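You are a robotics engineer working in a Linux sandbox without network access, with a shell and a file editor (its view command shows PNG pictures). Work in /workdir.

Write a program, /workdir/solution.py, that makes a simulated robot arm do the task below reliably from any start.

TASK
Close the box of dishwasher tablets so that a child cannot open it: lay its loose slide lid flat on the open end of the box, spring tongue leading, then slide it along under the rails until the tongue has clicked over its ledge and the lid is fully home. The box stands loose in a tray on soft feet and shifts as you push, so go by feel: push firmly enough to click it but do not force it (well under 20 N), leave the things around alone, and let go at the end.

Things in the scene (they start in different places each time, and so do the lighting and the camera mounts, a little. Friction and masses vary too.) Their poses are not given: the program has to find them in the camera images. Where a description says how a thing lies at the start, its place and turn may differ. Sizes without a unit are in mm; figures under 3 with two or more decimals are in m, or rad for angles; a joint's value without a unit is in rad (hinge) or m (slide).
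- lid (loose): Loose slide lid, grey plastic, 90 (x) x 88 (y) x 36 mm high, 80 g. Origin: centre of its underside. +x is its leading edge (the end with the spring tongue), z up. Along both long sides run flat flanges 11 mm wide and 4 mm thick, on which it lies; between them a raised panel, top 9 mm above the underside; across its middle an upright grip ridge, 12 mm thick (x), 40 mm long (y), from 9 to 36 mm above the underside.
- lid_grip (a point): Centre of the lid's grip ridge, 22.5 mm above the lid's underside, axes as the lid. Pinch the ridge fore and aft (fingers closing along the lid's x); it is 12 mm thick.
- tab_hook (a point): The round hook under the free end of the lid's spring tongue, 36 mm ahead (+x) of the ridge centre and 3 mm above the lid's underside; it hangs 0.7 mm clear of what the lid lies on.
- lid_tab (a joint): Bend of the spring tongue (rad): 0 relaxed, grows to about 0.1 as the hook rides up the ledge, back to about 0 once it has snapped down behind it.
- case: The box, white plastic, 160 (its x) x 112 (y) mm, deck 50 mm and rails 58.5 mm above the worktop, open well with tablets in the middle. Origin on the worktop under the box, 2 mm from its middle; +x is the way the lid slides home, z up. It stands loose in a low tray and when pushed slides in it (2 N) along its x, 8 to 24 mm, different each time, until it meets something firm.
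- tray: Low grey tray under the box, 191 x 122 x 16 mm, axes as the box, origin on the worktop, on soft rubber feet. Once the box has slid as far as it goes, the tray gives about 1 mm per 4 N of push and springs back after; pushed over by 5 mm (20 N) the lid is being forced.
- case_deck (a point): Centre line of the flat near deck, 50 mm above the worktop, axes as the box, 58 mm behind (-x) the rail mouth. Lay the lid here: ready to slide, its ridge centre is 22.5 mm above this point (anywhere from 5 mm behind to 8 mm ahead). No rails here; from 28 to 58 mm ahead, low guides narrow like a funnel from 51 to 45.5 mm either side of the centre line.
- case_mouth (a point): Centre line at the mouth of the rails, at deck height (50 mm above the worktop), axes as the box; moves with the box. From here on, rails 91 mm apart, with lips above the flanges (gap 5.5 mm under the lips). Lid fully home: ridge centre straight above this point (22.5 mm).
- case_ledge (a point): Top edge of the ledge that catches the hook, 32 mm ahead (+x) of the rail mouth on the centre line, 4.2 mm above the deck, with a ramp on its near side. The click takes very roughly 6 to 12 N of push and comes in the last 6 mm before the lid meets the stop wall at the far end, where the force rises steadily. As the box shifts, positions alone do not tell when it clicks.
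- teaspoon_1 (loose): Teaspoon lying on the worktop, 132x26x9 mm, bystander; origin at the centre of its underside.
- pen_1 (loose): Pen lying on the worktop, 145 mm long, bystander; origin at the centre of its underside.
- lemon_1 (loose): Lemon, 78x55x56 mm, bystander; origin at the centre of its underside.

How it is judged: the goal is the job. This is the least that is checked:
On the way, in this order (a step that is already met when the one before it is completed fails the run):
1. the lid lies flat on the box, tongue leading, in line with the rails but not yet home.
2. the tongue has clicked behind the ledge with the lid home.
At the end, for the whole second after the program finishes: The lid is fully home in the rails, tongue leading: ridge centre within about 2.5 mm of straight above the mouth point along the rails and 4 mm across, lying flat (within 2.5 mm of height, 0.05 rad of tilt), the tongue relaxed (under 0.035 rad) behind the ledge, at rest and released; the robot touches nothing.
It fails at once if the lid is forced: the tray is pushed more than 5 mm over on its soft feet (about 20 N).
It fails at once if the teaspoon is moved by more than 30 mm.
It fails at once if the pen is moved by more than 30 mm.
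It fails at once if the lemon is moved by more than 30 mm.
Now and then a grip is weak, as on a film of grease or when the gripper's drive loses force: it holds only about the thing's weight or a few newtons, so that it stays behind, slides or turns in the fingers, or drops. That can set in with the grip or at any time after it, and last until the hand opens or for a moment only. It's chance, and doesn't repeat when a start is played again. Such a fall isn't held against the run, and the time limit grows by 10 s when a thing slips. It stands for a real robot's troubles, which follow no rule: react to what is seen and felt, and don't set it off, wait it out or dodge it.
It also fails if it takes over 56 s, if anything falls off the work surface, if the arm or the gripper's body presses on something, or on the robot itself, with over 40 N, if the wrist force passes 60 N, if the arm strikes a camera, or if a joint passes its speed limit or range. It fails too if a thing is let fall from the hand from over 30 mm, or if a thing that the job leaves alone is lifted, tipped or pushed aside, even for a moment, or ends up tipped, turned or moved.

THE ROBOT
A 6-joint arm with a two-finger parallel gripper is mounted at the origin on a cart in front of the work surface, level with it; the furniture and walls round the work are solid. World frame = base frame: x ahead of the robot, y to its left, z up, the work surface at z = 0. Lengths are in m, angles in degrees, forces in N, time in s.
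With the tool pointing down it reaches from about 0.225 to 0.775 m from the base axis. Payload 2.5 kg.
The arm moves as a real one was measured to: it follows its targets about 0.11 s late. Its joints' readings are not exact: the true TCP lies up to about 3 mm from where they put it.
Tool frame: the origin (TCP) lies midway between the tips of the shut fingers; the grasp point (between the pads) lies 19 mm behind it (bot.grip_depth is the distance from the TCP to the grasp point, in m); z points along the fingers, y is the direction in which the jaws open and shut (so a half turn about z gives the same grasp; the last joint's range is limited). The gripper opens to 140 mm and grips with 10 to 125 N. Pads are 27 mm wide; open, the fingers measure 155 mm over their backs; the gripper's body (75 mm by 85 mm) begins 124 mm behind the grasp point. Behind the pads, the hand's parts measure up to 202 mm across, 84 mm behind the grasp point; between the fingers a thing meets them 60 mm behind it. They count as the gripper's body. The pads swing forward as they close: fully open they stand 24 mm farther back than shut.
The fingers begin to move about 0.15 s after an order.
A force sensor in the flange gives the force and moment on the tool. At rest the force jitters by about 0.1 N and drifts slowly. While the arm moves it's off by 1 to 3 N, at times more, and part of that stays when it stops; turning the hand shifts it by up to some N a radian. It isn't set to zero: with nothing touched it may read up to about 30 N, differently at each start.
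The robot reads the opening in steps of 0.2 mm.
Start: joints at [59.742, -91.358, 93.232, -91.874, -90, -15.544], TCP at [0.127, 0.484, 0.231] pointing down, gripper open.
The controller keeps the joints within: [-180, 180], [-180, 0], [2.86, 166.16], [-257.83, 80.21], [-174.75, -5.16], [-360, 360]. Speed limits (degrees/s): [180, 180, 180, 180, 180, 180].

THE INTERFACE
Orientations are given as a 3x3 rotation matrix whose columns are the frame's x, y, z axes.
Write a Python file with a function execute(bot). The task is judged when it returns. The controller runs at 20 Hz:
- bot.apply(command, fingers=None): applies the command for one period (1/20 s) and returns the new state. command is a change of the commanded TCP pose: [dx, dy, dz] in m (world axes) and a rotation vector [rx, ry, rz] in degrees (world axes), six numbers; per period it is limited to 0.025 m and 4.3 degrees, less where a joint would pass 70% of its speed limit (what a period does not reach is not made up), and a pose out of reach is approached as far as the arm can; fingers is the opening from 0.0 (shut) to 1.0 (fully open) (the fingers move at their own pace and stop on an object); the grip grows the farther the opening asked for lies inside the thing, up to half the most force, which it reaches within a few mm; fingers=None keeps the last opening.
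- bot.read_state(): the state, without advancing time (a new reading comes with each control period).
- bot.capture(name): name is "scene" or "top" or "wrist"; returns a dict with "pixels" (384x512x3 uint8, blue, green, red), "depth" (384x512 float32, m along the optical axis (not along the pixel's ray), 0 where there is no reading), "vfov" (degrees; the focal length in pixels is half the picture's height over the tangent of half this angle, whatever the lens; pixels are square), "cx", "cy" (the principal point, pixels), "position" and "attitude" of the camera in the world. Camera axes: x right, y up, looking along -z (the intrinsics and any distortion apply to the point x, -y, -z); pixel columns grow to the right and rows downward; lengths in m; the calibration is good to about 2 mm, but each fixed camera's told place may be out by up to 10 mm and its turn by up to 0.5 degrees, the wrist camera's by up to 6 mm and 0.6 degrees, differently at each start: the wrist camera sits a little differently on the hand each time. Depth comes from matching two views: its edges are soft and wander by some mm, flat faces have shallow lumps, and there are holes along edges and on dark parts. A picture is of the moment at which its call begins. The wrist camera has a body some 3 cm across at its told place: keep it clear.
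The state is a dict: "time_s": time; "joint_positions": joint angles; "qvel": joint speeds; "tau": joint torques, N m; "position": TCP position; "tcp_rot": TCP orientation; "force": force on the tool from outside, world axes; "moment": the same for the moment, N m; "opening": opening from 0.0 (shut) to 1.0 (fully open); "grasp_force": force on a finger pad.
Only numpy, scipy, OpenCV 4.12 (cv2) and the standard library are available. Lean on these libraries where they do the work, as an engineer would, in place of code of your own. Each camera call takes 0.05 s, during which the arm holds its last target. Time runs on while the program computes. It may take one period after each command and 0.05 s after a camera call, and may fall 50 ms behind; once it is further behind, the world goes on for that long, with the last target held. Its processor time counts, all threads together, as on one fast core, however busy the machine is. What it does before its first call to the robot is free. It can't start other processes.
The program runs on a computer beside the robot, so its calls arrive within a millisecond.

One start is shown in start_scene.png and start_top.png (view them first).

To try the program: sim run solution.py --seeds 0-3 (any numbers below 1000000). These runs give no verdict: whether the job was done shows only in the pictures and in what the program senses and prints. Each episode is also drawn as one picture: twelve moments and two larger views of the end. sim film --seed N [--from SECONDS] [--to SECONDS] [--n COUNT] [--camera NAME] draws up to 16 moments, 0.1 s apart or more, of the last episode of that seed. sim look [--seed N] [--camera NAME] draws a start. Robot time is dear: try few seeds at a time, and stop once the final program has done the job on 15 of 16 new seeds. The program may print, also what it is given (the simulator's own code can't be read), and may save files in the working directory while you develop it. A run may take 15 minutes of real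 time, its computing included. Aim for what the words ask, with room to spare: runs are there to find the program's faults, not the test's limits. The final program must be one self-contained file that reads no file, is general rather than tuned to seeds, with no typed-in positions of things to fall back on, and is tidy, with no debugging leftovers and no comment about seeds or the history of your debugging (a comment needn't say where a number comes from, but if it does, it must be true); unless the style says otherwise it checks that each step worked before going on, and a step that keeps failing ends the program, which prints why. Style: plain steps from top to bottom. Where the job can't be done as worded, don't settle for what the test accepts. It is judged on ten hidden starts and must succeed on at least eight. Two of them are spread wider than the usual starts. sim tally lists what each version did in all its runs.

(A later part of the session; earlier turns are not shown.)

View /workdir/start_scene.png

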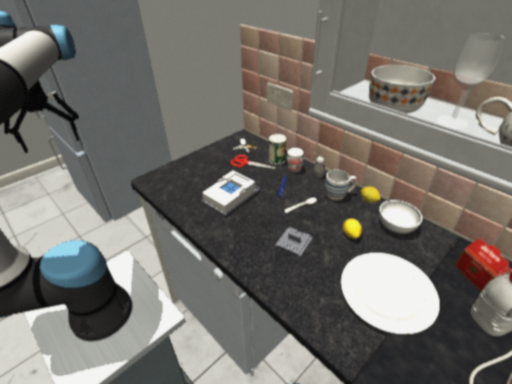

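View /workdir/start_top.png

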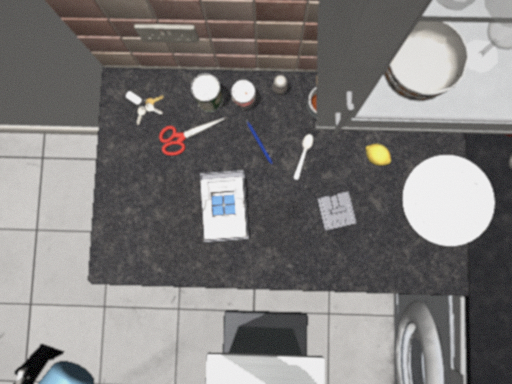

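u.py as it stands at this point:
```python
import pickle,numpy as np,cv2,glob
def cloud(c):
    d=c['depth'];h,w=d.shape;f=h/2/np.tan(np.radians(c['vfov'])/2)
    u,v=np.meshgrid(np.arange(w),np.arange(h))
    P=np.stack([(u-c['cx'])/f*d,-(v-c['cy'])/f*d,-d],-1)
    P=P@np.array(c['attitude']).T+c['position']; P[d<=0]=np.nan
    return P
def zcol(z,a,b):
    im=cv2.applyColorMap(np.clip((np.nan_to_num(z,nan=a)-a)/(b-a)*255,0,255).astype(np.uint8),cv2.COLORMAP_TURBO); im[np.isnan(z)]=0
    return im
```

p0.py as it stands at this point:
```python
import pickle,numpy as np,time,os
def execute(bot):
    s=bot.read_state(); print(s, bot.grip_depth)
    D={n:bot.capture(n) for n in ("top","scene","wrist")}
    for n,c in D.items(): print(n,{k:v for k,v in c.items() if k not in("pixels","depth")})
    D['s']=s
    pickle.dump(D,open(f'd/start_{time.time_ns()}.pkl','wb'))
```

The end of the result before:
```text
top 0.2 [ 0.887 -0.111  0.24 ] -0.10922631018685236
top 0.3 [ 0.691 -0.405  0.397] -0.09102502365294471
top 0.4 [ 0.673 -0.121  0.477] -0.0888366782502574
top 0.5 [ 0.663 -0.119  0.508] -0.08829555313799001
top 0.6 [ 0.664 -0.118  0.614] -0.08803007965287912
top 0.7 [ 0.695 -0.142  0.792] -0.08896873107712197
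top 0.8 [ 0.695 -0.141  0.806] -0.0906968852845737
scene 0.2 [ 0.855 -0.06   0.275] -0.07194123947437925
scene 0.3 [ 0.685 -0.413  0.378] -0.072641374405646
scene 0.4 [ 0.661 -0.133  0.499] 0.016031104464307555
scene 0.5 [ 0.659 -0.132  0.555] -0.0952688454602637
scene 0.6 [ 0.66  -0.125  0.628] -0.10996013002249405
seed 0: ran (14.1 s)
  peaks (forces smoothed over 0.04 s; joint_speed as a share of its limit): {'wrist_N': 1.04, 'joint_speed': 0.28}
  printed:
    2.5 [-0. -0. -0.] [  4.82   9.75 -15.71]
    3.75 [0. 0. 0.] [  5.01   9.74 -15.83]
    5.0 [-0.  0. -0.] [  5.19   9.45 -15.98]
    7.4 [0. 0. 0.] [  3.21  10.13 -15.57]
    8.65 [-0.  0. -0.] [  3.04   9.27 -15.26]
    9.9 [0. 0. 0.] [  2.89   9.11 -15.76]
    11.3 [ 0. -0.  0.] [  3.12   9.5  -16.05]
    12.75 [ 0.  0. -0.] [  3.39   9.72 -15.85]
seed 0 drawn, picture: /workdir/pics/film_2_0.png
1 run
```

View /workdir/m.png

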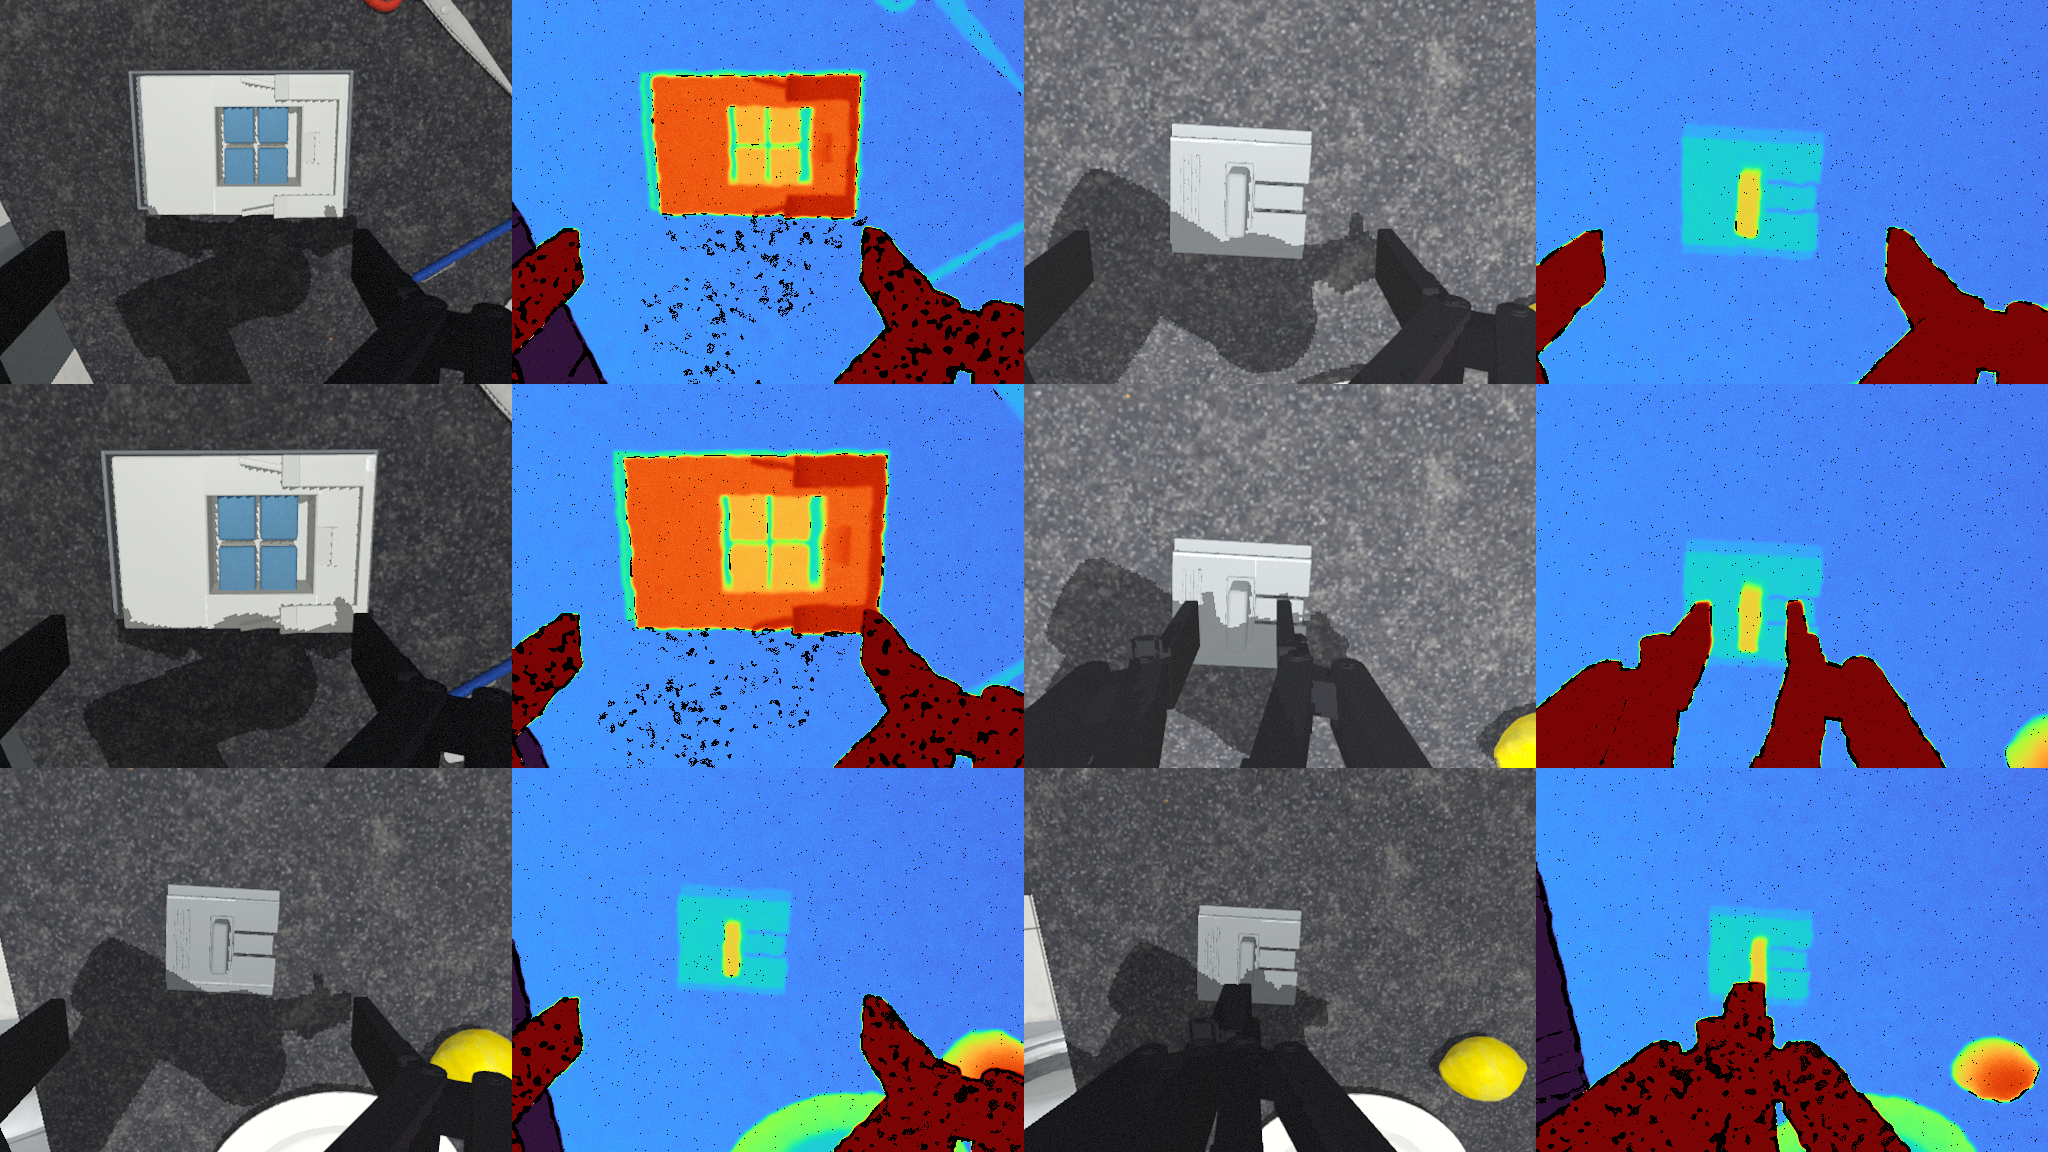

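```bash
cd /workdir; cat > g.py <<'E'
from u import *
from scipy.interpolate import griddata
D=pickle.load(open('d/v0.pkl','rb'))
def ortho(c,cen,yaw,z,hw,hh,res=.00025):
    P=cloud(c); x,y=np.meshgrid(np.arange(-hw,hw,res),-np.arange(-hh,hh,res))
    W=np.stack([cen[0]+x*np.cos(yaw)-y*np.sin(yaw),cen[1]+x*np.sin(yaw)+y*np.cos(yaw),x*0+z],-1)
    Q=(W-c['position'])@c['attitude'];f=192/np.tan(np.radians(c['vfov'])/2)
    u=(c['cx']+f*Q[...,0]/-Q[...,2]).astype('f4');v=(c['cy']-f*Q[...,1]/-Q[...,2]).astype('f4')
    return cv2.remap(c['pixels'],u,v,cv2.INTER_CUBIC),cv2.remap(P[...,2].astype('f4'),u,v,cv2.INTER_LINEAR)
a,z=ortho(D['box1'],(.545,.175),np.radians(-19),.053,.12,.075)
b,w=ortho(D['lid1'],(.515,-.222),np.radians(-5),.012,.12,.075)
cv2.imwrite('m.png',np.vstack([np.hstack([a,zcol(z,.04,.068)]),np.hstack([b,zcol(w,-.002,.02)])]))
for n in D:
  if n in('top','scene'):continue
  P=cloud(D[n]).reshape(-1,3);P=P[abs(P[:,2])<.008]
  for i in range(3):
    A=np.c_[P[:,:2]-D[n]['s']['position'][:2],np.ones(len(P))];k=np.linalg.lstsq(A,P[:,2],rcond=None)[0];r=P[:,2]-A@k;P=P[abs(r)<.002]
  print(n,k,r.std())
E
python3 g.py
```

View /workdir/m.png

```text
box0 [-0.00720384 -0.00040266  0.0044103 ] 0.0007695016636819894
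box1 [-0.00729195 -0.0004992   0.00419655] 0.0007224001945351105
lid0 [-0.00906873 -0.00350242  0.00429028] 0.0007461042855972594
lid1 [-0.00900308 -0.0036142   0.00404571] 0.0006934821931280619
lid2 [-0.00898012 -0.00363445  0.00404236] 0.0006953457891725759
shut [-0.00896209 -0.0034595   0.00437525] 0.000768074445733729
```

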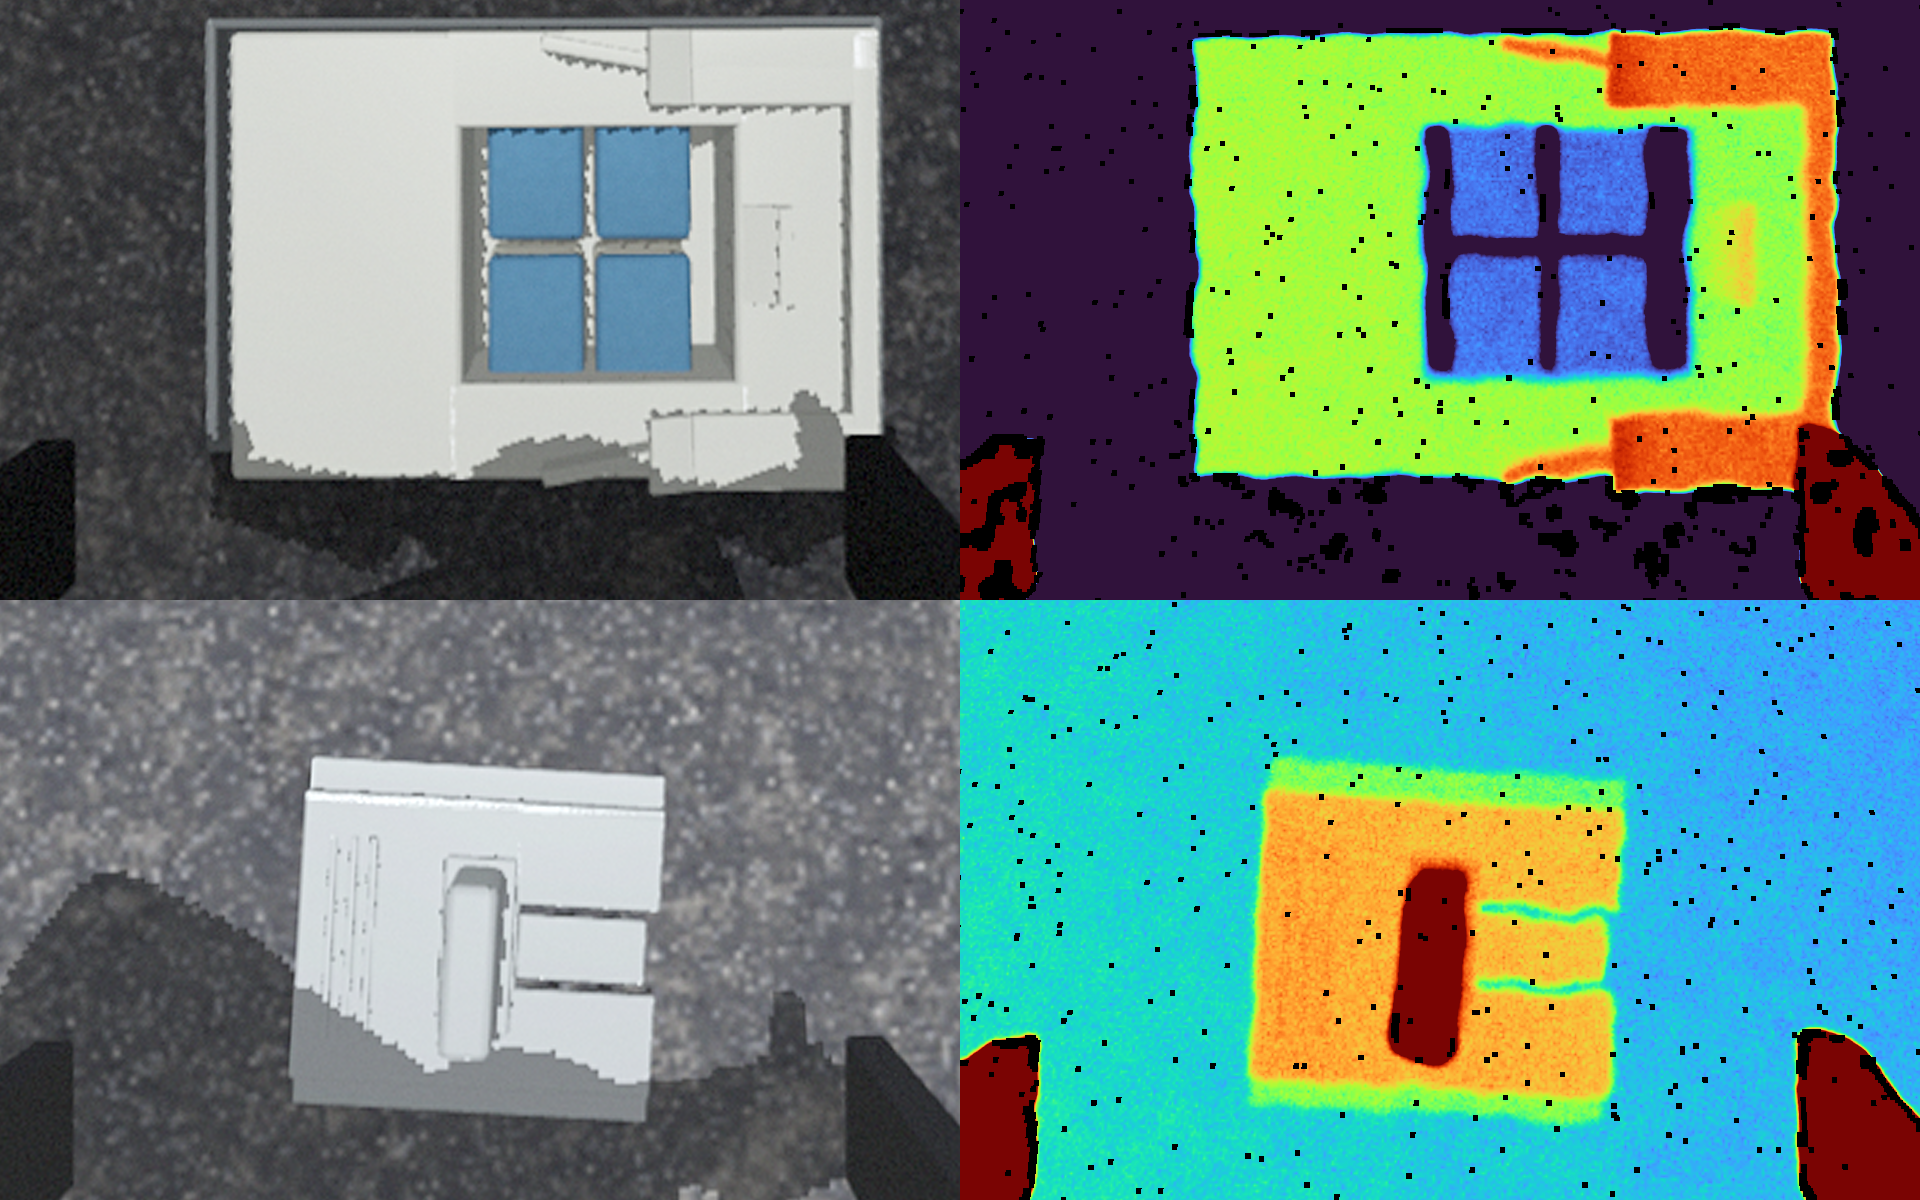

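```bash
cd /workdir; sed -i '/print/d' p0.py; sim run p0.py --seeds 1-7 | tail -2
cat > solution.py <<'E'
"""Close the box of dishwasher tablets: lay the slide lid on its deck and push it home.

Poses are 4x4 matrices in the world frame; lengths are in m, forces in N.
"""
import cv2
import numpy as np
from scipy import ndimage
from scipy.optimize import least_squares
from scipy.spatial.transform import Rotation

# The lid, from the centre of its underside.
PANEL_SIZE = (0.090, 0.066)
PANEL_TOP = 0.009
RIDGE_SIZE = (0.012, 0.040)
RIDGE_TOP = 0.036

# The box, from the worktop under its middle.
BOX_SIZE = (0.160, 0.112)
DECK_TOP = 0.050
RAIL_TOP = 0.0585
MOUTH_X = 0.026
LAY_X = MOUTH_X - 0.058

# The hand. Openings are the gap between the pads.
DT = 0.05
WIDE, AROUND_RIDGE, LOOSE, SHUT = 0.140, 0.045, 0.020, 0.0
TIP_HEIGHT = 0.015          # fingertips above the lid's underside
CARRY_HEIGHT = 0.072        # lid's underside above the worktop
HAND_AXES = np.array([[0, 1, 0, 0], [1, 0, 0, 0], [0, 0, -1, 0], [0, 0, 0, 1.0]])

# Pushing.
TOUCH_FORCE = 3.0
JAM_FORCE = 7.0
SEAT_FORCE = 9.0
MOST_FORCE = 15.0
CLICK_DROP = 2.0

# Height maps cover what the arm can reach in front of it.
CELL = 0.002
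MAP_ORIGIN = np.array([0.20, -0.65])
MAP_SHAPE = (310, 650)

TRIES = 4


class StepFailed(Exception):
    """A step did not work; the message says why."""


# ---------------------------------------------------------------- poses

def pose(x=0.0, y=0.0, z=0.0, yaw=0.0):
    result = np.eye(4)
    result[:3, :3] = Rotation.from_euler("z", yaw).as_matrix()
    result[:3, 3] = x, y, z
    return result


def yaw_of(frame):
    return np.arctan2(frame[1, 0], frame[0, 0])


def tilt_of(frame):
    return np.arccos(np.clip(frame[2, 2], -1, 1))


def local(frame, points):
    return (points - frame[:3, 3]) @ frame[:3, :3]


def plane_frame(point, normal):
    frame = pose(*point)
    frame[:3, :3] = Rotation.align_vectors([normal], [[0, 0, 1]])[0].as_matrix()
    return frame


# ---------------------------------------------------------------- seeing

def fit_plane(points, tolerance, most_tilt):
    """Centre and upward normal of the near-level plane that holds the most points."""
    if len(points) < 200:
        raise StepFailed("no flat face where one was expected")
    rng = np.random.default_rng(0)
    points = points[::len(points) // 3000 + 1]
    a, b, c = points[rng.integers(len(points), size=(3, 200))]
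    normals = np.cross(b - a, c - a)
    normals /= np.linalg.norm(normals, axis=1, keepdims=True) + 1e-12
    near = np.abs(points @ normals.T - np.sum(a * normals, axis=1)) < tolerance
    inside = near[:, np.argmax(near.sum(axis=0) * (np.abs(normals[:, 2]) > np.cos(most_tilt)))]
    for _ in range(3):
        centre = points[inside].mean(axis=0)
        normal = np.linalg.eigh(np.cov(points[inside].T))[1][:, 0]
        inside = np.abs((points - centre) @ normal) < tolerance
    return centre, normal * np.sign(normal[2])


def fill_holes(image, holes):
    return image[tuple(ndimage.distance_transform_edt(holes, return_distances=False, return_indices=True))]


class View:
    """A depth picture as world points, levelled so that the worktop lies at z = 0."""

    def __init__(self, bot, camera):
        shot = bot.capture(camera)
        depth = cv2.medianBlur(fill_holes(shot["depth"], shot["depth"] <= 0), 3)
        row, column = np.indices(depth.shape)
        focal = depth.shape[0] / 2 / np.tan(np.radians(shot["vfov"]) / 2)
        rays = np.dstack([(column - shot["cx"]) / focal, (shot["cy"] - row) / focal, -np.ones(depth.shape)])
        offsets = (rays * depth[..., None]) @ np.transpose(shot["attitude"])
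        self.eye = np.array(shot["position"])

        low = np.abs(offsets[..., 2] + self.eye[2]) < 0.025
        centre, normal = fit_plane(offsets[low], 0.002 if camera == "wrist" else 0.005, 0.05)
        self.eye[2] = -centre @ normal
        self.points = offsets @ plane_frame(centre, normal)[:3, :3] + self.eye

    def height_map(self, ceiling):
        """Heights on a grid (rows along x, columns along y), leaving out what is above the ceiling."""
        high = ndimage.binary_dilation(self.points[..., 2] > ceiling, iterations=4)
        points = self.points[~high]
        cells = np.rint((points[:, :2] - MAP_ORIGIN) / CELL).astype(int)
        keep = np.all((cells >= 0) & (cells < MAP_SHAPE), axis=1)
        heights = np.full(MAP_SHAPE, -1.0, np.float32)
        np.maximum.at(heights, tuple(cells[keep].T), np.maximum(points[keep, 2], 0).astype(np.float32))
        return fill_holes(heights, heights < 0)

    def fit_outline(self, guess, size, drop, rise):
        """Fit a rectangle to the edges at which the face in the guess's xy plane drops away."""
        points = local(guess, self.points)
        height = points[..., 2].astype(np.float32)
        square = np.ones((5, 5), np.uint8)
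        face = cv2.morphologyEx(((height > -drop) & (height < rise)).astype(np.uint8), cv2.MORPH_OPEN, square)
        below = cv2.morphologyEx((height <= -drop).astype(np.uint8), cv2.MORPH_OPEN, square[:3, :3])
        edge = (face & cv2.dilate(below, square[:3, :3])) > 0
        edge &= np.all(np.abs(points[..., :2]) < np.array(size) / 2 + 0.035, axis=2)
        if edge.sum() < 100:
            raise StepFailed("no outline where one was expected")

        # Depth edges are soft, so each edge point goes back up its ray to the face beside it.
        top = cv2.dilate(np.where(face > 0, height, -drop), square)[edge]
        eye = local(guess, self.eye)
        rays = points[edge] - eye
        rim = (eye + rays * ((top - eye[2]) / rays[:, 2])[:, None])[:, :2]

        def misses(x, y, yaw, rim):
            dx, dy = rim[:, 0] - x, rim[:, 1] - y
            return np.maximum(np.abs(dx * np.cos(yaw) + dy * np.sin(yaw)) - size[0] / 2,
                              np.abs(dy * np.cos(yaw) - dx * np.sin(yaw)) - size[1] / 2)

        shifts = np.arange(-0.030, 0.031, 0.003)
        starts = np.reshape(np.meshgrid(shifts, shifts, np.radians([-8, -4, 0, 4, 8])), (3, -1, 1))
        costs = np.minimum(np.abs(misses(*starts, rim[::len(rim) // 200 + 1])), 0.004).sum(axis=1)
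        fit = least_squares(lambda p: misses(*p, rim), starts[:, np.argmin(costs), 0],
                            loss="cauchy", f_scale=0.001, x_scale=[1, 1, 20])
        if np.sum(np.abs(fit.fun) < 0.002) < 100:
            raise StepFailed("the outline seen has the wrong shape")
        return guess @ pose(fit.x[0], fit.x[1], 0, fit.x[2])

    def patch(self, frame, x_range, y_range):
        """Heights above the frame's xy plane within a rectangle, mirrored to both sides in y."""
        x, y, z = np.moveaxis(local(frame, self.points), 2, 0)
        heights = z[(x > x_range[0]) & (x < x_range[1]) & (np.abs(y) >= y_range[0]) & (np.abs(y) < y_range[1])]
        if len(heights) < 10:
            raise StepFailed("a part that has to be checked is hidden")
        return heights


def match_shape(heights, shape, radius, yaws):
    """Where and how turned shape(x, y) best fits a height map, and the share of it left unexplained."""
    half = int(radius / CELL)
    gx, gy = (np.indices((2 * half + 1,) * 2) - half) * CELL
    best = (np.inf, None)
    for yaw in np.radians(yaws):
        model = shape(gx * np.cos(yaw) + gy * np.sin(yaw), gy * np.cos(yaw) - gx * np.sin(yaw))
        model = cv2.GaussianBlur(model.astype(np.float32), (0, 0), 1.0)
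        misfit, _, (column, row), _ = cv2.minMaxLoc(cv2.matchTemplate(heights, model, cv2.TM_SQDIFF))
        misfit /= np.sum(model ** 2)
        if misfit < best[0]:
            best = (misfit, pose(*(MAP_ORIGIN + (np.array([row, column]) + half) * CELL), 0, yaw))
    return best


def within(x, y, size):
    return (np.abs(x) < size[0] / 2) & (np.abs(y) < size[1] / 2)


def spot_box(heights):
    """Rough pose of the box in a height map."""
    def shape(x, y):
        well = within(x - 0.011, y, (0.068, 0.063))
        rails = (x > MOUTH_X) & (np.abs(y) > 0.038)
        return within(x, y, BOX_SIZE) * np.select([well, rails], [0.035, RAIL_TOP], DECK_TOP)

    misfit, box = match_shape(heights, shape, 0.100, range(0, 360, 6))
    if misfit > 0.5:
        raise StepFailed("the box is not to be seen")
    return box


def spot_lid(heights):
    """Rough pose of the lid (either way round) in a height map, found by its narrow ridge."""
    narrow = cv2.morphologyEx(heights, cv2.MORPH_TOPHAT, cv2.getStructuringElement(cv2.MORPH_ELLIPSE, (15, 15)))
    misfit, lid = match_shape(narrow, lambda x, y: within(x, y, RIDGE_SIZE) * (RIDGE_TOP - PANEL_TOP),
                              0.034, range(-90, 90, 6))
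    if misfit > 0.6:
        raise StepFailed("the lid's ridge is not to be seen")
    row, column = np.rint((lid[:2, 3] - MAP_ORIGIN) / CELL).astype(int)
    lid[2, 3] = heights[row - 2:row + 3, column - 2:column + 3].max() - RIDGE_TOP
    return lid


def measure_box(view, guess):
    """Exact pose of the box, with +x towards the rails."""
    box = view.fit_outline(guess @ pose(z=DECK_TOP), BOX_SIZE, 0.008, 0.014) @ pose(z=-DECK_TOP)
    ahead, behind = (np.median(view.patch(box, span, (0.044, 0.052))) for span in ((0.04, 0.07), (-0.07, -0.04)))
    return box if ahead > behind else box @ pose(yaw=np.pi)


def measure_lid(view, guess):
    """Exact pose of the lid, tilt included, the same way round as the guess."""
    ridge = (guess @ pose(z=0.025))[:3, 3]
    around = view.points[np.linalg.norm(view.points - ridge, axis=2) < 0.038]
    centre, normal = fit_plane(around, 0.001, np.radians(50))
    panel = plane_frame(ridge - normal * ((ridge - centre) @ normal), normal)
    panel = panel @ pose(yaw=yaw_of(np.linalg.inv(panel) @ guess))
    panel = view.fit_outline(panel, PANEL_SIZE, 0.0025, 0.0025)

    points = local(panel, view.points)
    centre, normal = fit_plane(points[within(points[..., 0], points[..., 1], PANEL_SIZE)], 0.001, 0.1)
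    return panel @ plane_frame((0, 0, centre @ normal / normal[2]), normal) @ pose(z=-PANEL_TOP)


def tongue_forward(view, lid):
    """The lid's pose turned so that +x is the end with the slots beside the tongue."""
    def slot_depth(span):
        return -np.percentile(view.patch(lid, span, (0.006, 0.014)), 10)

    ahead, behind = slot_depth((0.016, 0.038)), slot_depth((-0.038, -0.016))
    if abs(ahead - behind) < 0.0004:
        raise StepFailed("cannot tell at which end the tongue is")
    return lid if ahead > behind else lid @ pose(yaw=np.pi)
E
cat > t.py <<'E'
from u import *
import time,solution as S
class B:
    def __init__(s,c):s.c=c
    def capture(s,n):return s.c
def f(T):return (T[:3,3]*1000).round(1),round(np.degrees(S.yaw_of(T)),2),round(np.degrees(S.tilt_of(T)),2)
ms=S.match_shape
def m2(*a):
    r=ms(*a);print('  misfit',round(r[0],2),end=' ');return r
S.match_shape=m2
if __name__=='__main__':
  for fn in sorted(glob.glob('d/start*')):
    D=pickle.load(open(fn,'rb'));t=time.process_time()
    v=S.View(B(D['top']),'top');t1=time.process_time();H=v.height_map(.11);b=S.spot_box(H);t2=time.process_time();l=S.spot_lid(H);print(f(b),f(l),t1-t,t2-t1,time.process_time()-t2)
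  D=pickle.load(open('d/v0.pkl','rb'))
  for n in('box0','box1'):
    v=S.View(B(D[n]),'wrist');t=time.process_time();b=S.measure_box(v,S.pose(.55,.17,0,-.3));print(n,f(b),time.process_time()-t)
    Q=S.local(b,v.points).reshape(-1,3)
    for lo,hi in((.05,.068),):
      q=Q[(Q[:,0]>.03)&(Q[:,0]<.065)&(abs(Q[:,2]-.05425)<.001)&(abs(abs(Q[:,1])-.038)<.006)];print(' lips',q[q[:,1]>0,1].mean(),q[q[:,1]<0,1].mean())
    q=Q[(abs(Q[:,1])<.03)&(abs(Q[:,0]-.07)<.005)&(abs(Q[:,2]-.05425)<.001)];print(' wall',q[:,0].mean(),'deck',np.median(v.patch(b,(-.07,-.03),(0,.04))))
  for n in('lid0','lid1','lid2'):
    v=S.View(B(D[n]),'wrist');g=S.spot_lid(v.height_map(D[n]['s']['position'][2]-.015));t=time.process_time();l=S.measure_lid(v,g);print(n,f(g),f(l),f(S.tongue_forward(v,l)),time.process_time()-t,[np.percentile(v.patch(l,s,(.006,.014)),10) for s in((.016,.038),(-.038,-.016))])
E
python3 t.py
```

```text
    NameError: name 's' is not defined. Did you mean: 'os'?
7 run
  misfit 0.06   misfit 0.17 (array([574., 182.,   0.]), np.float64(-18.0), np.float64(0.0)) (array([ 516. , -230. ,    0.8]), np.float64(-6.0), np.float64(0.0)) 0.08312177599999981 0.880013994 0.307373315
box0 (array([567.2, 180.7,   0. ]), np.float64(-19.78), np.float64(0.0)) 0.1568524
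 lips 0.03711761063076154 -0.03788047218237341
 wall 0.07300449764312258 deck 0.049846767962919696
box1 (array([567.7, 179.3,   0. ]), np.float64(-18.52), np.float64(0.0)) 0.13179712600000038
 lips 0.03763229216216612 -0.03758971993895035
 wall 0.07197200182593384 deck 0.04987367962668803
  misfit 0.24 lid0 (array([ 516. , -232. ,    0.7]), np.float64(-12.0), np.float64(0.0)) (array([ 514.2, -233.5,    0. ]), np.float64(-10.08), np.float64(0.1)) (array([ 514.2, -233.5,    0. ]), np.float64(-10.08), np.float64(0.1)) 0.22200423899999988 [np.float64(0.003637749044665485), np.float64(0.008687682219388227)]
  misfit 0.31 lid1 (array([ 516. , -232. ,    0.7]), np.float64(-12.0), np.float64(0.0)) (array([ 515.5, -229.5,   -0. ]), np.float64(-8.07), np.float64(0.26)) (array([ 515.5, -229.5,   -0. ]), np.float64(-8.07), np.float64(0.26)) 0.2351813750000007 [np.float64(0.003208808344310349), np.float64(0.008621765194696462)]
  misfit 0.25 lid2 (array([ 5.16e+02, -2.32e+02,  5.00e-01]), np.float64(-12.0), np.float64(0.0)) (array([ 515.5, -228.7,   -0. ]), np.float64(-8.03), np.float64(0.2)) (array([ 515.5, -228.7,   -0. ]), np.float64(-8.03), np.float64(0.2)) 0.24383216100000027 [np.float64(0.008490174914562517), np.float64(0.008961789752138091)]
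```

```bash
cd /workdir; python3 - <<'E'
s=open('solution.py').read()
s=s.replace('''least_squares(lambda p: misses(*p, rim), starts[:, np.argmin(costs), 0],
                            loss="cauchy", f_scale=0.001, x_scale=[1, 1, 20])
        if np.sum(np.abs(fit.fun) < 0.002) < 100:''','''least_squares(lambda p: misses(*p, rim) / 0.001, starts[:, np.argmin(costs), 0],
                            loss="cauchy", x_scale="jac")
        if np.sum(np.abs(fit.fun) < 2) < 100:''')
open('solution.py','w').write(s)
E
python3 t.py
cat > t2.py <<'E'
from t import *
ls=S.least_squares;ims=[]
def l2(fn,x0,**k):
    r=ls(fn,x0,**k);cl=dict(zip(fn.__code__.co_freevars,[c.cell_contents for c in fn.__closure__]));rim=cl['rim']
    sz=dict(zip(cl['misses'].__code__.co_freevars,[c.cell_contents for c in cl['misses'].__closure__]))['size']
    q=S.local(S.pose(r.x[0],r.x[1],0,r.x[2]),np.c_[rim,rim[:,0]*0]);im=np.zeros((500,660,3),np.uint8)
    px=lambda x,y:(int(330+x*3500),int(250-y*3500))
    cv2.rectangle(im,px(-sz[0]/2,-sz[1]/2),px(sz[0]/2,sz[1]/2),(0,0,255))
    for p in q:cv2.circle(im,px(*p[:2]),1,(255,255,255))
    ims.append(im);print(x0,r.x,r.status,r.nfev);return r
S.least_squares=l2
if __name__=='__main__':
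  D=pickle.load(open('d/v0.pkl','rb'))
  for n in('box0','box1'):S.measure_box(S.View(B(D[n]),'wrist'),S.pose(.55,.17,0,-.3))
  for n in('lid0','lid1','lid2','shut'):S.measure_lid(S.View(B(D[n]),'wrist'),S.pose(.516,-.232,0,-.2))
  cv2.imwrite('m.png',np.vstack([np.hstack(ims[:3]),np.hstack(ims[3:])]))
E
python3 t2.py
```

View /workdir/m.png

```text
  misfit 0.06   misfit 0.17 (array([574., 182.,   0.]), np.float64(-18.0), np.float64(0.0)) (array([ 516. , -230. ,    0.8]), np.float64(-6.0), np.float64(0.0)) 0.17153254500000004 0.831571499 0.2901330500000001
box0 (array([567.2, 180.7,   0. ]), np.float64(-19.78), np.float64(0.0)) 0.12727301299999993
 lips 0.037117610643574765 -0.03788047216854802
 wall 0.07300449764130129 deck 0.049846767962919696
box1 (array([567.7, 179.3,   0. ]), np.float64(-18.52), np.float64(0.0)) 0.14160370299999991
 lips 0.03763229225869327 -0.037589719849656617
 wall 0.07197201875123743 deck 0.04987367962668803
  misfit 0.24 lid0 (array([ 516. , -232. ,    0.7]), np.float64(-12.0), np.float64(0.0)) (array([ 514.2, -233.5,    0. ]), np.float64(-10.08), np.float64(0.1)) (array([ 514.2, -233.5,    0. ]), np.float64(-10.08), np.float64(0.1)) 0.19559620900000008 [np.float64(0.003637749044665486), np.float64(0.008687682219388227)]
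  misfit 0.31 lid1 (array([ 516. , -232. ,    0.7]), np.float64(-12.0), np.float64(0.0)) (array([ 515.5, -229.5,   -0. ]), np.float64(-8.07), np.float64(0.26)) (array([ 515.5, -229.5,   -0. ]), np.float64(-8.07), np.float64(0.26)) 0.19829137099999983 [np.float64(0.003208808344310347), np.float64(0.00862176519469646)]
  misfit 0.25 lid2 (array([ 5.16e+02, -2.32e+02,  5.00e-01]), np.float64(-12.0), np.float64(0.0)) (array([ 515.5, -228.7,   -0. ]), np.float64(-8.03), np.float64(0.2)) (array([ 515.5, -228.7,   -0. ]), np.float64(-8.03), np.float64(0.2)) 0.17484162999999953 [np.float64(0.008490174914562519), np.float64(0.008961789752138094)]
[ 0.012       0.015      -0.06981317] [ 0.01326706  0.01525726 -0.04526936] 2 8
[0.015 0.015 0.   ] [ 0.01414378  0.0141218  -0.02328317] 2 12
[-6.93889390e-18 -6.93889390e-18  6.98131701e-02] [0.0002105  0.00196513 0.06477755] 2 21
[-6.93889390e-18  3.00000000e-03  6.98131701e-02] [-0.00090368  0.00234863  0.05913951] 2 26
[-6.93889390e-18  3.00000000e-03  6.98131701e-02] [-0.00107362  0.00322675  0.05986344] 2 8
[-6.93889390e-18  3.00000000e-03  6.98131701e-02] [-0.00129651  0.00295116  0.05172553] 2 17
```

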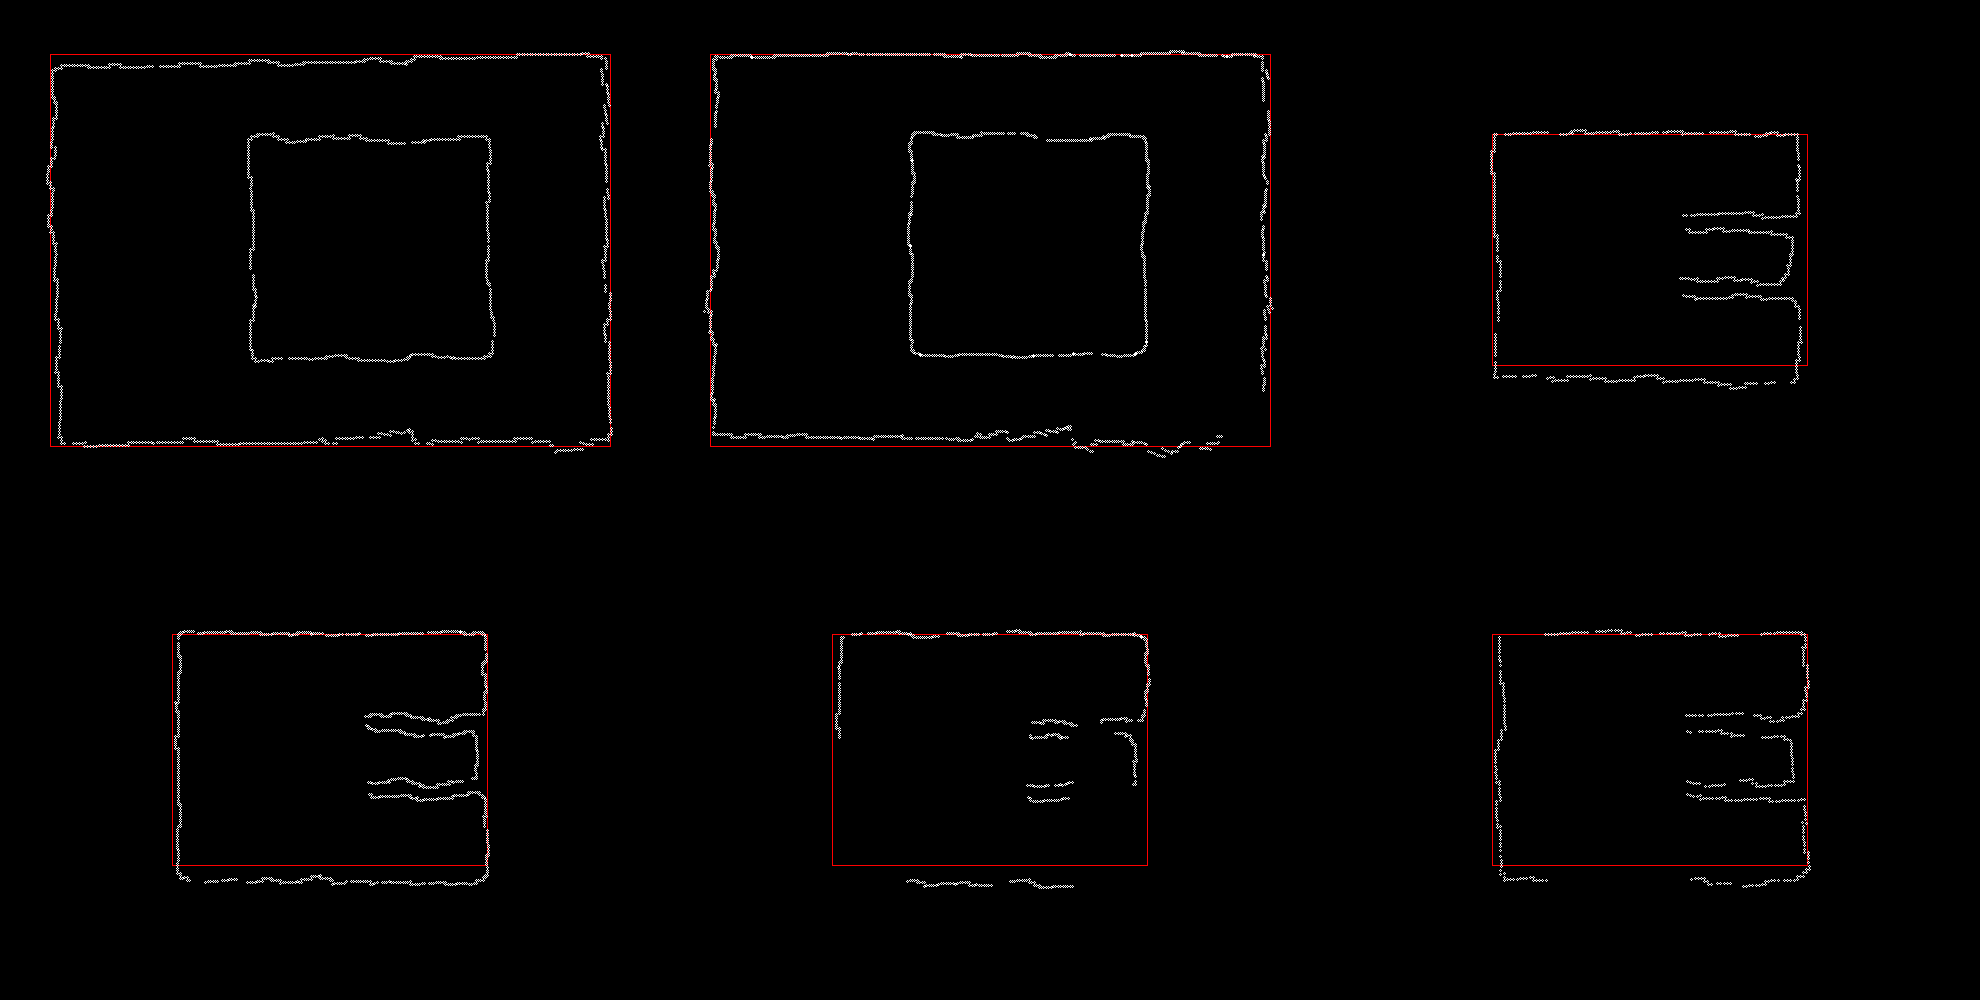

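```bash
cd /workdir; python3 - <<'E'
s=open('solution.py').read()
s=s.replace('PANEL_SIZE = (0.090, 0.066)','PANEL_SIZE = (0.0875, 0.0715)   # as soft depth edges show it')
s=s.replace('BOX_SIZE = (0.160, 0.112)','BOX_SIZE = (0.1575, 0.1095)     # as soft depth edges show it')
s=s.replace('misses(*p, rim) / 0.001','misses(*p, rim) / 0.0015').replace('np.abs(fit.fun) < 2)','np.abs(fit.fun) < 1.5)')
s=s.replace('range(0, 360, 6)','range(0, 360, 9)')
a=s.index('# The hand.');b=s.index('# Height maps cover')
s=s[:a]+'''# The hand. Openings are the gap between the pads.
DT = 0.05
WIDE, AROUND_RIDGE, LOOSE, SHUT = 0.140, 0.045, 0.030, 0.0
GRIP_HEIGHT = 0.015             # fingertips above the lid's underside
PUSH_HEIGHT = 0.018
CARRY_HEIGHT = 0.080            # lid's underside above the worktop
LOOK_HEIGHT = 0.120             # fingertips above the worktop
HAND_RADIUS = 0.110             # of hand, wrist and camera, seen from above
# Pointing down, with the jaws closing along x.
HAND_AXES = np.array([[0, 1, 0, 0], [1, 0, 0, 0], [0, 0, -1, 0], [0, 0, 0, 1.0]])

# Forces.
BUMP_FORCE = 12.0
TOUCH_FORCE = 3.0
JAM_FORCE = 7.0
CLICK_DROP = 2.0
SEAT_FORCE = 9.0
MOST_FORCE = 14.0

'''+s[b:]
s+='''

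# ---------------------------------------------------------------- moving

class Arm:
    """Guarded hand motions, each from rest to rest."""

    def __init__(self, bot):
        self.bot = bot
        self.state = bot.read_state()
        self.holding = False

    @property
    def hand(self):
        frame = pose(*self.state["position"])
        frame[:3, :3] = self.state["tcp_rot"]
        return frame

    @property
    def gap(self):
        return self.state["opening"] * WIDE

    def step(self, shift=(0, 0, 0), turn=(0, 0, 0), gap=None):
        self.state = self.bot.apply(np.r_[shift, turn], None if gap is None else gap / WIDE)
        if self.holding and self.gap < RIDGE_SIZE[0] / 2:
            self.holding = False
            raise StepFailed("the lid slipped out of the fingers")

    def rest_force(self):
        forces = []
        for _ in range(3):
            self.step()
            forces.append(self.state["force"])
        return np.mean(forces, axis=0)

    def settle(self):
        for count in range(12):
            self.step()
            if count >= 2 and np.abs(self.state["qvel"]).max() < 0.4:
                break

    def move(self, target, speed=0.30, gap=None, most_force=BUMP_FORCE):
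        start, force = self.hand, self.state["force"]
        shift = target[:3, 3] - start[:3, 3]
        turn = Rotation.from_matrix(target[:3, :3] @ start[:3, :3].T).as_rotvec(degrees=True)
        length, angle = np.linalg.norm(shift), np.linalg.norm(turn)
        duration = max(length / speed, np.sqrt(length * 4), angle / 45, 0.15)
        progress = (1 - np.cos(np.linspace(0, np.pi, int(np.ceil(duration / DT)) + 1))) / 2
        for share in np.diff(progress):
            self.step(shift * share, turn * share, gap)
            if np.linalg.norm(self.state["force"] - force) > most_force + angle / 10:
                self.step(-shift * share, -turn * share)
                self.settle()
                raise StepFailed("the hand met something on its way")
        self.settle()

    def rise_to(self, height, gap=None):
        """Straight up; this frees the hand, so a change in force is no reason to stop."""
        self.move(pose(z=max(height - self.hand[2, 3], 0)) @ self.hand, gap=gap, most_force=np.inf)

    def fingers(self, gap):
        """Open or shut, and wait until the fingers have stopped."""
        self.holding = False
        for count in range(40):
            before = self.gap
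            self.step(gap=gap)
            if count >= 5 and abs(self.gap - before) < 0.0003:
                break

    def lower_until_touch(self, most_travel, speed):
        force = self.rest_force()
        for _ in range(int(most_travel / speed / DT)):
            self.step((0, 0, -speed * DT))
            if self.state["force"][2] - force[2] > TOUCH_FORCE:
                self.step((0, 0, 2 * speed * DT))
                break
        self.settle()


def hand_at(frame, height):
    return frame @ pose(z=height) @ HAND_AXES


def look_from_above(arm, frame, overhead):
    """A wrist view of the place of a frame, from beside it and clear of the things overhead."""
    spot = pose(*frame[:2, 3], 0, yaw_of(frame)) @ pose(-0.020, -0.040)
    while np.any(np.linalg.norm(overhead - spot[:2, 3], axis=1) < HAND_RADIUS):
        spot[:2, 3] *= 0.99
    arm.move(hand_at(spot, LOOK_HEIGHT), gap=WIDE)
    arm.fingers(WIDE) if arm.gap < WIDE - 0.005 else None
    return View(arm.bot, "wrist")


def lid_in_fingers(arm, height):
    """Measure the lid whose ridge is between the fingers."""
    return measure_lid(View(arm.bot, "wrist"), arm.hand @ HAND_AXES @ pose(z=-height))


# ---------------------------------------------------------------- the steps

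def find_box(arm, guess, overhead):
    box = measure_box(look_from_above(arm, guess, overhead), guess)
    if abs(yaw_of(np.linalg.inv(guess) @ box)) > np.pi / 2:
        box = measure_box(look_from_above(arm, box, overhead), box)
    return box


def find_lid(arm, guess, overhead):
    for _ in range(2):
        view = look_from_above(arm, guess, overhead)
        lid = spot_lid(view.height_map(LOOK_HEIGHT - 0.010))
        if np.linalg.norm(lid[:2, 3] - guess[:2, 3]) < 0.040:
            break
        guess = pose(*lid[:3, 3], yaw_of(guess))
    return tongue_forward(view, measure_lid(view, lid))


def pick_up(arm, lid):
    """Pinch the ridge and lift the lid to carrying height."""
    arm.move(hand_at(lid, RIDGE_TOP + 0.030), gap=AROUND_RIDGE)
    arm.move(hand_at(lid, GRIP_HEIGHT), speed=0.08)
    arm.fingers(SHUT)
    if abs(arm.gap - RIDGE_SIZE[0]) > 0.004:
        raise StepFailed(f"the fingers stopped at {arm.gap * 1000:.0f} mm, not on the ridge")
    arm.holding = True
    arm.rise_to(max(CARRY_HEIGHT, lid[2, 3] + 0.025) + GRIP_HEIGHT)


def lay_on_deck(arm, box):
    """Carry the lid over the deck, line it up by eye and set it down by feel."""
    deck = box @ pose(LAY_X, 0, DECK_TOP)
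    arm.move(hand_at(deck, CARRY_HEIGHT - DECK_TOP + GRIP_HEIGHT), speed=0.22)
    for clearance in (0.012, 0.002):
        lid = lid_in_fingers(arm, GRIP_HEIGHT)
        arm.move(deck @ pose(z=clearance) @ np.linalg.inv(lid) @ arm.hand, speed=0.05)
    arm.lower_until_touch(0.005, 0.005)
    arm.fingers(LOOSE)
    return lid_in_fingers(arm, GRIP_HEIGHT)


def lies_in_line(box, lid):
    """Whether the lid lies flat on the deck, tongue leading, where the guides will catch it."""
    lid = np.linalg.inv(box @ pose(LAY_X, 0, DECK_TOP)) @ lid
    x, y, z = lid[:3, 3]
    return (-0.008 < x < 0.012 and abs(y) + 0.045 * abs(yaw_of(lid)) < 0.004
            and abs(z) < 0.002 and tilt_of(lid) < 0.025)


def push_home(arm, box, lid):
    """Push the ridge with the rear finger until the lid has clicked and met the stop wall.

    The jaws stay loose, so that the guides and rails can steer the lid.
    """
    ahead = box[:3, 0]
    to_go = MOUTH_X - local(box, lid[:3, 3])[0] + (LOOSE - RIDGE_SIZE[0]) / 2
    zero = arm.rest_force()
    travel, peak, clicked = 0.0, 0.0, False
    while travel < to_go + 0.040:
        force = (zero - arm.state["force"]) @ ahead
        print(f"P {travel*1000:.1f} {force:.1f}", (box[:3,:3].T@(arm.state["force"]-zero))[1:].round(1), round(arm.gap*1000,1))
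        peak = max(peak, force)
        clicked = clicked or (peak > 4.5 and force < peak - CLICK_DROP)
        if force > MOST_FORCE:
            break
        speed = 0.025 if travel < to_go - 0.018 and force < 3 else np.interp(force, [3, 6], [0.008, 0.003])
        arm.step(ahead * speed * DT)
        travel += speed * DT
    arm.move(pose(*(-0.008 * ahead)) @ arm.hand, most_force=np.inf)
    return clicked


def execute(bot):
    arm = Arm(bot)
    overview = View(bot, "top")
    heights = overview.height_map(LOOK_HEIGHT)
    box, lid = spot_box(heights), spot_lid(heights)
    p = overview.points[::4, ::4].reshape(-1, 3)
    overhead = p[(p[:, 2] > 0.15) & (p[:, 2] < 0.55) & (p[:, 0] > 0.4), :2]
    box = find_box(arm, box, overhead)
    lid = find_lid(arm, lid, overhead)
    pick_up(arm, lid)
    lid = lay_on_deck(arm, box)
    print(lies_in_line(box, lid))
    arm.move(hand_at(box @ pose(*local(box, lid[:3, 3])), PUSH_HEIGHT))
    print(push_home(arm, box, lid))
    arm.rise_to(LOOK_HEIGHT)
    view = look_from_above(arm, box, overhead)
    box = measure_box(view, box)
    print(np.linalg.inv(box) @ measure_lid(view, box @ pose(MOUTH_X, 0, DECK_TOP)))
'''
open('solution.py','w').write(s)
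E
python3 t.py
cat > dev.py <<'E'
import pickle,time,numpy as np
G={'__name__':'sol'}
exec(compile(open('/workdir/solution.py').read(),'solution.py','exec'),G)
class Log:
    def __init__(s,b):s.b=b;s.S=[];s.C=[];s.grip_depth=b.grip_depth
    def apply(s,c,f=None):
        r=s.b.apply(c,f);s.S.append(dict(r,cmd=np.array(c),f=f));return r
    def read_state(s):return s.b.read_state()
    def capture(s,n):
        st=s.b.read_state();c=s.b.capture(n);s.C.append(dict(c,s=st,name=n));return c
def fm(T):
    if isinstance(T,np.ndarray) and T.shape==(4,4):return f"[{(T[:3,3]*1000).round(1)} yaw {np.degrees(G['yaw_of'](T)):.1f} tilt {np.degrees(G['tilt_of'](T)):.1f}]"
    return str(T)
def execute(bot):
    L=Log(bot)
    def wrap(n):
        f=G[n]
        def g(*a):
            r=f(*a);print(f"{bot.read_state()['time_s']:.1f} {n} {fm(r)}");return r
        G[n]=g
    for n in 'spot_box spot_lid find_box find_lid pick_up lid_in_fingers lay_on_deck push_home'.split():
        if n in G:wrap(n)
    try:G['execute'](L)
    finally:
        fn=f'd/run_{time.time_ns()}.pkl';pickle.dump((L.S,L.C),open(fn,'wb'));print(fn)
E
sim run dev.py --seeds 0 > out.txt; grep -v ' P ' out.txt; grep ' P ' out.txt | paste - - - | column -t
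```

```text
  misfit 0.08   misfit 0.17 (array([574., 182.,   0.]), np.float64(-18.0), np.float64(0.0)) (array([ 516. , -230. ,    0.8]), np.float64(-6.0), np.float64(0.0)) 0.41910671899999996 0.5971691949999998 0.3102817640000004
box0 (array([567.3, 180. ,   0. ]), np.float64(-18.76), np.float64(0.0)) 0.1580453180000001
 lips 0.036792184106538076 -0.03824666652913128
 wall 0.07266404144382763 deck 0.0498492590721891
box1 (array([567.7, 180.3,   0. ]), np.float64(-18.74), np.float64(0.0)) 0.146417499
 lips 0.0368987458436405 -0.03831813621421067
 wall 0.07223196870357113 deck 0.04987416127749982
  misfit 0.24 lid0 (array([ 516. , -232. ,    0.7]), np.float64(-12.0), np.float64(0.0)) (array([ 514.8, -231.9,   -0. ]), np.float64(-8.39), np.float64(0.1)) (array([ 514.8, -231.9,   -0. ]), np.float64(-8.39), np.float64(0.1)) 0.193723007 [np.float64(0.003505656549361044), np.float64(0.008710921500186949)]
  misfit 0.31 lid1 (array([ 516. , -232. ,    0.7]), np.float64(-12.0), np.float64(0.0)) (array([ 515.3, -231.7,   -0. ]), np.float64(-8.25), np.float64(0.22)) (array([ 515.3, -231.7,   -0. ]), np.float64(-8.25), np.float64(0.22)) 0.20115787400000062 [np.float64(0.002873569625354874), np.float64(0.00865558374988286)]
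  misfit 0.25 lid2 (array([ 5.16e+02, -2.32e+02,  5.00e-01]), np.float64(-12.0), np.float64(0.0)) (array([ 5.153e+02, -2.312e+02, -1.000e-01]), np.float64(-8.61), np.float64(0.19)) (array([ 5.153e+02, -2.312e+02, -1.000e-01]), np.float64(-8.61), np.float64(0.19)) 0.2697283720000003 [np.float64(0.004973056480589468), np.float64(0.008815339451237332)]
seed 0: ran (22.95 s, 0.65 s of it while the program computed)
  peaks (forces smoothed over 0.04 s; joint_speed as a share of its limit): {'wrist_N': 16.95, 'joint_speed': 0.35}
  printed:
    0.3 spot_box [[574. 182.   0.] yaw -18.0 tilt 0.0]
    0.4 spot_lid [[ 516.  -230.     0.8] yaw -6.0 tilt 0.0]
    2.5 find_box [[567.6 180.4   0. ] yaw -18.8 tilt 0.0]
    4.4 spot_lid [[ 514.  -232.     0.8] yaw -6.0 tilt 0.0]
    4.4 find_lid [[ 5.148e+02 -2.318e+02 -1.000e-01] yaw -8.4 tilt 0.2]
    7.4 pick_up None
    9.7 lid_in_fingers [[540.6 188.5  73. ] yaw -18.9 tilt 1.2]
    10.2 lid_in_fingers [[537.5 190.9  62.2] yaw -19.0 tilt 0.0]
    12.0 lid_in_fingers [[537.3 191.   49.9] yaw -18.9 tilt 0.3]
    12.0 lay_on_deck [[537.3 191.   49.9] yaw -18.9 tilt 0.3]
    True
    20.0 push_home True
    True
    [[ 9.99990156e-01  3.06406899e-03  3.20924965e-03  2.79702736e-02]
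     [-3.06704389e-03  9.99994871e-01  9.22466273e-04  4.18652607e-04]
     [-3.20640669e-03 -9.32300101e-04  9.99994425e-01  4.98285006e-02]
     [ 0.00000000e+00  0.00000000e+00  0.00000000e+00  1.00000000e+00]]
    d/run_1799217517873964820.pkl
seed 0 drawn, picture: /workdir/pics/film_10_0.png
1 run
bash: column: command not found
```

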